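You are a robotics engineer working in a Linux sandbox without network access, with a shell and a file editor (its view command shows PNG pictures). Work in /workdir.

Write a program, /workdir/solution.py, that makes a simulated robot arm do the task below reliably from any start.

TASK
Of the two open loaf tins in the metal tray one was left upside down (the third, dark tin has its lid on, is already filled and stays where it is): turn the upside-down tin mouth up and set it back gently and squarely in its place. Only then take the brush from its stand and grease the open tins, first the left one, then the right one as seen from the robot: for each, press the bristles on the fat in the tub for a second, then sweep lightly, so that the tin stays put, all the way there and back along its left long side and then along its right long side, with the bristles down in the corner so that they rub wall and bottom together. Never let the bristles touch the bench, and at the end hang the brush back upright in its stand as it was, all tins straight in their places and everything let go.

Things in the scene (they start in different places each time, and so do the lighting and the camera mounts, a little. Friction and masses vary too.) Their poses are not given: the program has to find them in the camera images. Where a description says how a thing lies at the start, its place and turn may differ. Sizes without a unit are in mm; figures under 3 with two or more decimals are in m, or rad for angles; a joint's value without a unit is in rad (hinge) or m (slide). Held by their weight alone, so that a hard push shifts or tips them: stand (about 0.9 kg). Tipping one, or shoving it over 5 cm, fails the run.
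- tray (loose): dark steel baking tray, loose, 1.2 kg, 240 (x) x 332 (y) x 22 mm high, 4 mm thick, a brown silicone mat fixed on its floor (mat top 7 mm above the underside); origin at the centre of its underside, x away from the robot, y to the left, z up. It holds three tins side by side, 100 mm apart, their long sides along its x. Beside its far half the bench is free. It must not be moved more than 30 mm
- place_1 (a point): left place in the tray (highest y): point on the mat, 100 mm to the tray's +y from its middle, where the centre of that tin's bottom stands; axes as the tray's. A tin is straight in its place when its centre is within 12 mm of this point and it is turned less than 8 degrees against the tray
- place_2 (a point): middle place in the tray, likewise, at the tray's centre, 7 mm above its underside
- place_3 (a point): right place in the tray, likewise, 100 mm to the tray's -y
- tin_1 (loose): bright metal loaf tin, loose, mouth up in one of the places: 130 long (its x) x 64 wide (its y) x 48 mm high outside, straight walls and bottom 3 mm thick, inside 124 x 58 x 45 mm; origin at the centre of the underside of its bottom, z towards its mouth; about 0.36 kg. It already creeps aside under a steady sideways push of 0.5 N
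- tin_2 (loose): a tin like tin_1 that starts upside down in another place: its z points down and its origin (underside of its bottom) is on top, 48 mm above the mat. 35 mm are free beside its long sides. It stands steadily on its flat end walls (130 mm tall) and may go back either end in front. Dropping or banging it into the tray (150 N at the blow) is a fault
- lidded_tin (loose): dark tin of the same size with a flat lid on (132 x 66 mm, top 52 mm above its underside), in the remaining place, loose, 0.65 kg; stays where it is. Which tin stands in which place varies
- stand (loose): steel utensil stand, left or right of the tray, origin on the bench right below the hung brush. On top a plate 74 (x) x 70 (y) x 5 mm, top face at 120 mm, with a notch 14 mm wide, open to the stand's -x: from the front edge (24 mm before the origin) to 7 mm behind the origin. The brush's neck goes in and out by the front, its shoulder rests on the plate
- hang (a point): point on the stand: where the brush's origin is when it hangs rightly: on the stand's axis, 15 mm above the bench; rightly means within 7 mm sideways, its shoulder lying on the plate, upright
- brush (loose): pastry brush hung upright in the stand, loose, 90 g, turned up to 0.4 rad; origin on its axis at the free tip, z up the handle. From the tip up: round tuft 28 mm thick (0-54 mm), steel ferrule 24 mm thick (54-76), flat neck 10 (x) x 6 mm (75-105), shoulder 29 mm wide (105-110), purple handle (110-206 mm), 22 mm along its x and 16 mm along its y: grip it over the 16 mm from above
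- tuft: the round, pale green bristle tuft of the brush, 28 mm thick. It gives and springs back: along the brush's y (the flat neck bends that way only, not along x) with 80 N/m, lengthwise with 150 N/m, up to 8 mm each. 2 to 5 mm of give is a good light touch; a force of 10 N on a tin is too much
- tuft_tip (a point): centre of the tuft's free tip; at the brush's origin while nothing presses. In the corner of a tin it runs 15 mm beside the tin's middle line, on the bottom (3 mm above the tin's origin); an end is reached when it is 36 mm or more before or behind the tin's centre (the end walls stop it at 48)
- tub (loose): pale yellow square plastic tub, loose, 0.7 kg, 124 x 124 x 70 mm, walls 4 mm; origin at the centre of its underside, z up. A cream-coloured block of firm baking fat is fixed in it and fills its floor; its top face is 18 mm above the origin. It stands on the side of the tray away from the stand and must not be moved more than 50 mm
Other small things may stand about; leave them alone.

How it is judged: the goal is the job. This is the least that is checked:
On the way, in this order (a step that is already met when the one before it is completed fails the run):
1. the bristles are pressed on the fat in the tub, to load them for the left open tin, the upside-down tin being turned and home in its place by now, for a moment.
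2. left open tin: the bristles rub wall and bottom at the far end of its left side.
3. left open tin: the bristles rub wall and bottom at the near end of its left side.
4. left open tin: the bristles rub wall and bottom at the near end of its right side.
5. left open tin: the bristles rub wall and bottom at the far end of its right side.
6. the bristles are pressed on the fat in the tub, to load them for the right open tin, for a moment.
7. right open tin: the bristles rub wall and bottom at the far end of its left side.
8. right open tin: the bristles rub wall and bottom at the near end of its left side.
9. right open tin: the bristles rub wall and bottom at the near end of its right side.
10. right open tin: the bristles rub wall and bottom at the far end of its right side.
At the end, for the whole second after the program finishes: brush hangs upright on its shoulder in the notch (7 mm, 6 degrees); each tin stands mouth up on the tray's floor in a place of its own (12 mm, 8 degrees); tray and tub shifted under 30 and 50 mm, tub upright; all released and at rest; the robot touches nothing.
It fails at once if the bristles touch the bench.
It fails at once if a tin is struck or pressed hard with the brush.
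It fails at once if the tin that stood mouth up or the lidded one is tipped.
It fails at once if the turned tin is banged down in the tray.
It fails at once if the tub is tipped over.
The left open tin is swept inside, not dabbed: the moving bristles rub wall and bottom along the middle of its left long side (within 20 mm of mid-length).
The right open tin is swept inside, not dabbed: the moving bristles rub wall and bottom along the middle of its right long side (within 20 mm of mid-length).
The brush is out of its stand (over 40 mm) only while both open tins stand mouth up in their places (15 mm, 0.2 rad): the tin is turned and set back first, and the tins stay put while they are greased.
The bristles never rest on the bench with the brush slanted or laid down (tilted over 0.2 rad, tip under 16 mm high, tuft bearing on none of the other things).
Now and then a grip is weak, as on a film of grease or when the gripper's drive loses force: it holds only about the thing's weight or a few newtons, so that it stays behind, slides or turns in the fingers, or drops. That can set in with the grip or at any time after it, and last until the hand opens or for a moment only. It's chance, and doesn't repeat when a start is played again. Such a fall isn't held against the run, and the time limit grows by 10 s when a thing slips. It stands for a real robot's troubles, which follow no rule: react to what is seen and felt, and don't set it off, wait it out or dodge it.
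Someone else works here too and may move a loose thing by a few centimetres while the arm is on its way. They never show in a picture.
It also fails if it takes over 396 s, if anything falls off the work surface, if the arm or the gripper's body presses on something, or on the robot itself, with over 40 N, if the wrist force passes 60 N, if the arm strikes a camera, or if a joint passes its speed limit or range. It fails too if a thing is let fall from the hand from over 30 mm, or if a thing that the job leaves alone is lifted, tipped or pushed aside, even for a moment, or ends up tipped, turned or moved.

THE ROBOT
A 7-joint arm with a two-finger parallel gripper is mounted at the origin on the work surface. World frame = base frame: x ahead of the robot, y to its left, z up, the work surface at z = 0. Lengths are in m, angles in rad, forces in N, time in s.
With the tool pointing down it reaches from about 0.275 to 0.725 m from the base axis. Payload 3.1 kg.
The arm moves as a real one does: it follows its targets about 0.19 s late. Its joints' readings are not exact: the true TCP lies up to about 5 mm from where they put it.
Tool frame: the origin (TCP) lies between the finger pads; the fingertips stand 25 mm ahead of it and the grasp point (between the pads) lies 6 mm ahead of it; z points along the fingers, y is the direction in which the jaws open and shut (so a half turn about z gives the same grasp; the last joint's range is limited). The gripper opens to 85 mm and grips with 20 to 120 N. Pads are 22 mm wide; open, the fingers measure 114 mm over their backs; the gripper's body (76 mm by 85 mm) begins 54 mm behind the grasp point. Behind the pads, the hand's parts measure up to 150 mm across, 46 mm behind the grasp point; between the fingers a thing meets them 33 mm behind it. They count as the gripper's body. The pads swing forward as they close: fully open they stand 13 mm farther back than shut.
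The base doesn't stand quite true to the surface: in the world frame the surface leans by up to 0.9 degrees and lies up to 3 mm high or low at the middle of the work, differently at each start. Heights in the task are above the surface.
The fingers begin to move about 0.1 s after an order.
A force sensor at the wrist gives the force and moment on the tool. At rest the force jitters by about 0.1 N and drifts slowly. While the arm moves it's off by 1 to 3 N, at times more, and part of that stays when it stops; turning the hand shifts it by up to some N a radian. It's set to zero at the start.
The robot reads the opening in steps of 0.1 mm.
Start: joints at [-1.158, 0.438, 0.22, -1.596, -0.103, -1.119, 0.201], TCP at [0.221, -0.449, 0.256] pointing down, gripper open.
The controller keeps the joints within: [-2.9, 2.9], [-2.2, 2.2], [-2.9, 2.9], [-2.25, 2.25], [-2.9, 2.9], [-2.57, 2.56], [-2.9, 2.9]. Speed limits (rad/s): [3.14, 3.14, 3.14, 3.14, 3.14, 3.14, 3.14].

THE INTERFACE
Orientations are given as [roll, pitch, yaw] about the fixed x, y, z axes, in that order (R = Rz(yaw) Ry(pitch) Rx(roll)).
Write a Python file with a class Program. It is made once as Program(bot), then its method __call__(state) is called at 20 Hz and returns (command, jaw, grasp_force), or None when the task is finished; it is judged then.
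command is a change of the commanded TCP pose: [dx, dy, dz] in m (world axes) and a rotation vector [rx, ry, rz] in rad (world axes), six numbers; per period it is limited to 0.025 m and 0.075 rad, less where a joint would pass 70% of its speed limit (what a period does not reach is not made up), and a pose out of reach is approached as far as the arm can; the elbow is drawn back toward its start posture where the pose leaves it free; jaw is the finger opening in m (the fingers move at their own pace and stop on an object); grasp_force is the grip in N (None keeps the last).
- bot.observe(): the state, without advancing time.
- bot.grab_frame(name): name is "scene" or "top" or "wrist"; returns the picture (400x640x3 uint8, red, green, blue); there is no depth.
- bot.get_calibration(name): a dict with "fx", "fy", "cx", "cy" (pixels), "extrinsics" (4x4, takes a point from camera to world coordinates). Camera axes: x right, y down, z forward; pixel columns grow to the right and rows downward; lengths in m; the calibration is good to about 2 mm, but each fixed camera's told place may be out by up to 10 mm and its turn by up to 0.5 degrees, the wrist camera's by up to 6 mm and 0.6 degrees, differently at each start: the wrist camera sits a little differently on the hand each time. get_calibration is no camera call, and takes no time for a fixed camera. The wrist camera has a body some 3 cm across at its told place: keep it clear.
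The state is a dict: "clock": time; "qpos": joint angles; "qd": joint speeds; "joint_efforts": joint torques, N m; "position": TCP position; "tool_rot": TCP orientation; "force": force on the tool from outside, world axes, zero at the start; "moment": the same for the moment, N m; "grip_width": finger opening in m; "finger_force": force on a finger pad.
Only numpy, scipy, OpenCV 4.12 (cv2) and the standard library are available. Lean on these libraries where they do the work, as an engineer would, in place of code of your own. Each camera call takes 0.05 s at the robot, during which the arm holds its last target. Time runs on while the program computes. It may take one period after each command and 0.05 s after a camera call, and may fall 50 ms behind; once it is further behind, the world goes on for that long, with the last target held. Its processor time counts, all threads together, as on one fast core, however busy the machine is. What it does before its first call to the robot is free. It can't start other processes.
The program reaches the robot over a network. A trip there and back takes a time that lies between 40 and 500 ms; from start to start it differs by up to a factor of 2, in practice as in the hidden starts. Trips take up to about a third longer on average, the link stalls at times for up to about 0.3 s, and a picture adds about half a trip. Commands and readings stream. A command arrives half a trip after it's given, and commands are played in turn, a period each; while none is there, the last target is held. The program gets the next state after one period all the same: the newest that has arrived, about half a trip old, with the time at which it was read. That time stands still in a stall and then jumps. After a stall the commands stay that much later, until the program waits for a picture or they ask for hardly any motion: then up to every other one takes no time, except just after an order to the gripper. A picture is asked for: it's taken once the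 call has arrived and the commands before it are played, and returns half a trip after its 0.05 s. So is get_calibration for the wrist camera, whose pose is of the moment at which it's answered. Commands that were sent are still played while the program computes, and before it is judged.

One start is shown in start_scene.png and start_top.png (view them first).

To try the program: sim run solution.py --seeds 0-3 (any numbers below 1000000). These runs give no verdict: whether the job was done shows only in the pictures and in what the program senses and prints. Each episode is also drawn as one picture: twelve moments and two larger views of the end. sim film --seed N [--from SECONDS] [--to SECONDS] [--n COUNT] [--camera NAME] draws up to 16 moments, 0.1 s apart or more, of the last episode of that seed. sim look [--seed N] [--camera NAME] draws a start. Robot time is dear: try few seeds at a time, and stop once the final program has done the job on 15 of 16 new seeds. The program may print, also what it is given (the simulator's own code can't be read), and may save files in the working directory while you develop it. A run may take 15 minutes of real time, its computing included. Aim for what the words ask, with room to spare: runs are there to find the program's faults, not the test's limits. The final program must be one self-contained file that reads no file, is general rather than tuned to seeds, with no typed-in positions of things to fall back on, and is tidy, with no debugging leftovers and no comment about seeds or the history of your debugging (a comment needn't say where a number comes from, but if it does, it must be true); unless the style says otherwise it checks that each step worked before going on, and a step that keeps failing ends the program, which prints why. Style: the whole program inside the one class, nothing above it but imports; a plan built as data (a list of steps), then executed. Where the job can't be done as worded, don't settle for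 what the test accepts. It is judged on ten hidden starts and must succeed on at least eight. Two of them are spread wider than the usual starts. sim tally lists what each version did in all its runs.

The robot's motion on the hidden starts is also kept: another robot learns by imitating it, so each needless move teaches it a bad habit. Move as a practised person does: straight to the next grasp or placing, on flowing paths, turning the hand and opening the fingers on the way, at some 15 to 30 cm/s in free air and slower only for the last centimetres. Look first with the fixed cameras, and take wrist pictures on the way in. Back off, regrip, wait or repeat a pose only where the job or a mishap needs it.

View /workdir/start_scene.png

View /workdir/start_top.png

```bash
cd /workdir; ls -la; sim --help; sim run --help; sim look --help; sim film --help; nproc; python3 -V; pip list 2>/dev/null
```

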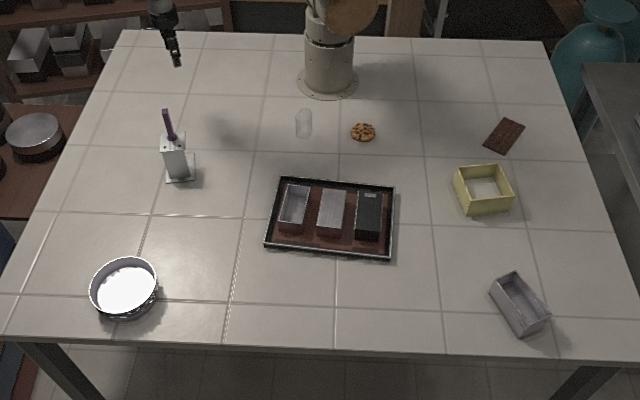

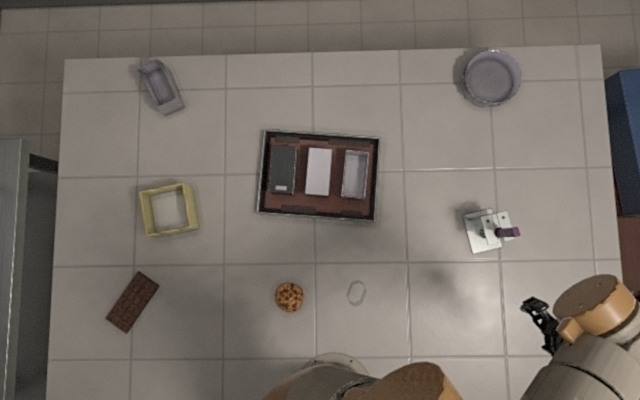

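```text
total 628
drwxr-xr-x  3 agent agent   4096 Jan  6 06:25 .
drwxr-xr-x 23 root  root    4096 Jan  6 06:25 ..
drwxr-xr-x  2 agent agent   4096 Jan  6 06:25 pics
-rw-r--r--  1 agent agent 327381 Jan  1  1970 start_scene.png
-rw-r--r--  1 agent agent 301253 Jan  1  1970 start_top.png
usage: sim [-h] {run,look,film,tally} ...

positional arguments:
  {run,look,film,tally}

options:
  -h, --help            show this help message and exit
usage: sim run [-h] [--seeds SEEDS] [--film] program

positional arguments:
  program

options:
  -h, --help     show this help message and exit
  --seeds SEEDS
  --film
usage: sim look [-h] [--seed SEED] [--camera CAMERA]

options:
  -h, --help       show this help message and exit
  --seed SEED
  --camera CAMERA
usage: sim film [-h] [--seed SEED] [--from START] [--to STOP] [--n N]
                [--camera CAMERA]

options:
  -h, --help       show this help message and exit
  --seed SEED
  --from START
  --to STOP
  --n N
  --camera CAMERA
4
Python 3.13.15
```

```bash
cd /workdir; for s in 0 1 2 3; do sim look --seed $s; done; sim look --seed 0 --camera wrist; ls pics; sim tally; python3 -c "import numpy,scipy,cv2;print(numpy.__version__,scipy.__version__,cv2.__version__)"; python3 -c "import matplotlib"
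```

```text
picture: /workdir/pics/look_1.png
picture: /workdir/pics/look_2.png
picture: /workdir/pics/look_3.png
picture: /workdir/pics/look_4.png
picture: /workdir/pics/look_5.png
look_1.png
look_2.png
look_3.png
look_4.png
look_5.png
no runs yet
2.3.5 1.16.1 4.12.0
Traceback (most recent call last):
  File "<string>", line 1, in <module>
    import matplotlib
ModuleNotFoundError: No module named 'matplotlib'
```

View /workdir/pics/look_1.png

View /workdir/pics/look_2.png

View /workdir/pics/look_5.png

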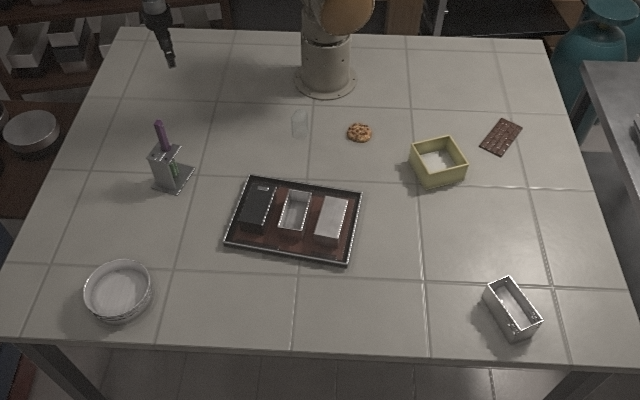

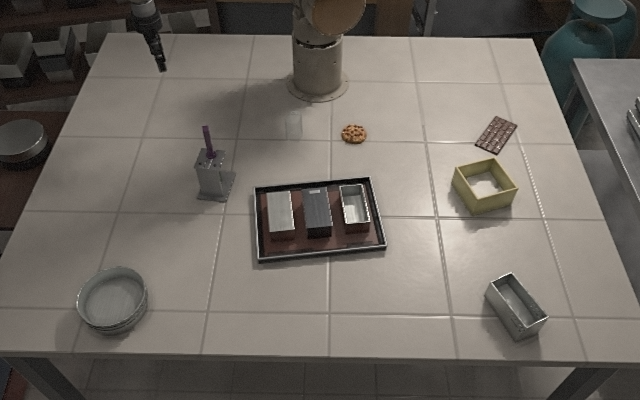

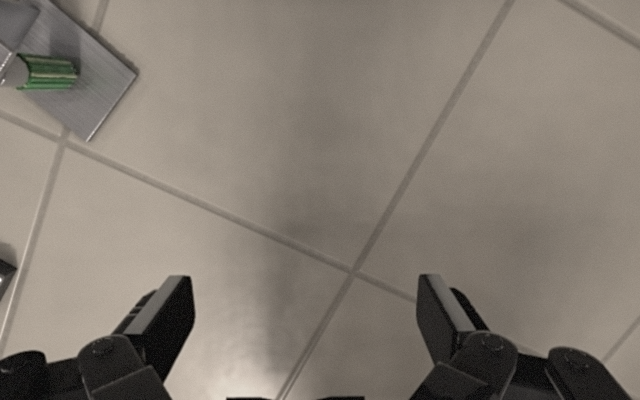

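```bash
cd /workdir; mkdir -p data; cat > probe.py <<'E'
import numpy as np, cv2, pickle, time, os
class Program:
    def __init__(s, bot):
        s.bot=bot
    def __call__(s, st):
        b=s.bot; d={'st':st}
        for n in ('scene','top','wrist'):
            d[n]=b.grab_frame(n); d[n+'_c']=b.get_calibration(n)
        np.set_printoptions(precision=4,suppress=True)
        k=len([f for f in os.listdir('data') if f.startswith('s')])
        pickle.dump(d,open('data/s_%d.pkl'%int(time.time()*1000),'wb'))
        print(st); print(b.observe()['clock'])
        for n in ('scene','top','wrist'): print(n,d[n+'_c'])
        return None
E
sim run probe.py --seeds 0-1; ls data pics
```

```text
seed 0: ran (2.36 s)
  peaks (forces smoothed over 0.04 s; joint_speed as a share of its limit): {'wrist_N': 0.43, 'joint_speed': 0.0}
  printed:
    {'clock': 0.0, 'qpos': array([-1.1575,  0.4452,  0.2207, -1.6017, -0.1017, -1.1194,  0.2013]), 'qd': array([-0.0126, -0.0045, -0.0113,  0.0022, -0.0013,  0.0056,  0.0005]), 'joint_efforts': array([ -0.4148, -61.8605,  -3.295 ,  20.9343,  -1.8561,  -0.0082,
             0.0138]), 'position': array([ 0.2195, -0.4451,  0.2508]), 'tool_rot': array([-3.1407,  0.0134, -1.113 ]), 'force': array([0., 0., 0.]), 'moment': array([-0.0041, -0.0026, -0.0061]), 'finger_force': 0.0, 'grip_width': 0.08536500000000001}
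    0.975
    scene {'fx': 537.7966324840846, 'fy': 537.7966324840846, 'cx': 321.1848613708433, 'cy': 185.37867448882955, 'extrinsics': array([[-0.0462,  0.7686, -0.638 ,  1.4638],
           [ 0.9988,  0.0464, -0.0165,  0.0426],
           [ 0.0169, -0.638 , -0.7699,  1.2162],
           [ 0.    ,  0.    ,  0.    ,  1.    ]])}
    top {'fx': 422.21327504098065, 'fy': 422.21327504098065, 'cx': 319.8677162054278, 'cy': 193.8101146146914, 'extrinsics': array([[-0.0102, -0.9946,  0.1034,  0.4114],
           [-0.9999,  0.0108,  0.0055, -0.0079],
           [-0.0066, -0.1033, -0.9946,  1.202 ],
           [ 0.    ,  0.    ,  0.    ,  1.    ]])}
    wrist {'fx': 375.99643691964286, 'fy': 375.99643691964286, 'cx': 322.40345670300826, 'cy': 199.25856451412625, 'extrinsics': array([[-0.8971, -0.4215, -0.1329,  0.2443],
           [-0.4419,  0.8551,  0.2712, -0.5166],
           [-0.0007,  0.302 , -0.9533,  0.368 ],
           [ 0.    ,  0.    ,  0.    ,  1.    ]])}
seed 1: ran (2.58 s)
  peaks (forces smoothed over 0.04 s; joint_speed as a share of its limit): {'wrist_N': 0.43, 'joint_speed': 0.0}
  printed:
    {'clock': 0.0, 'qpos': array([-1.1577,  0.4452,  0.2205, -1.6017, -0.1017, -1.1194,  0.2013]), 'qd': array([-0.0122, -0.0031, -0.0043,  0.0056, -0.0006,  0.0018,  0.0017]), 'joint_efforts': array([  0.3727, -62.0827,  -2.9103,  20.9209,  -1.7822,  -0.0019,
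             0.0135]), 'position': array([ 0.2194, -0.4452,  0.2508]), 'tool_rot': array([-3.1408,  0.0134, -1.1132]), 'force': array([0., 0., 0.]), 'moment': array([ 0.006 , -0.0138,  0.0041]), 'finger_force': 0.0, 'grip_width': 0.08536500000000001}
    1.175
    scene {'fx': 537.7966324840846, 'fy': 537.7966324840846, 'cx': 321.1848613708433, 'cy': 185.37867448882955, 'extrinsics': array([[-0.0186,  0.7552, -0.6552,  1.4825],
           [ 0.9998,  0.0193, -0.006 ,  0.0334],
           [ 0.0081, -0.6552, -0.7554,  1.1593],
           [ 0.    ,  0.    ,  0.    ,  1.    ]])}
    top {'fx': 422.21327504098065, 'fy': 422.21327504098065, 'cx': 319.8677162054278, 'cy': 193.8101146146914, 'extrinsics': array([[-0.02  , -0.9947,  0.101 ,  0.4037],
           [-0.9998,  0.0204,  0.0025,  0.0152],
           [-0.0045, -0.1009, -0.9949,  1.2187],
           [ 0.    ,  0.    ,  0.    ,  1.    ]])}
    wrist {'fx': 375.99643691964286, 'fy': 375.99643691964286, 'cx': 322.40345670300826, 'cy': 199.25856451412625, 'extrinsics': array([[-0.8972, -0.4212, -0.1329,  0.2442],
           [-0.4417,  0.8552,  0.2713, -0.5167],
           [-0.0007,  0.3021, -0.9533,  0.368 ],
           [ 0.    ,  0.    ,  0.    ,  1.    ]])}
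2 run
data:
s_1799216812864.pkl
s_1799216813019.pkl

pics:
look_1.png
look_2.png
look_3.png
look_4.png
look_5.png
```

```bash
cd /workdir; sed -i '/print(/d' probe.py; sim run probe.py --seeds 2-23 | grep -c ran; cat > v1.py <<'E'
import pickle,glob,cv2,numpy as np
fs=sorted(glob.glob('data/s_*.pkl'))
D=[pickle.load(open(f,'rb')) for f in fs]
for k in range(2):
    ims=[d['top'][20:340,60:600,::-1] for d in D[k*12:k*12+12]]
    cv2.imwrite('pics/m%d.png'%k,np.vstack([np.hstack(ims[i*3:i*3+3]) for i in range(4)]))
E
python3 v1.py
```

View /workdir/pics/m0.png

View /workdir/pics/m1.png

```text
22
```

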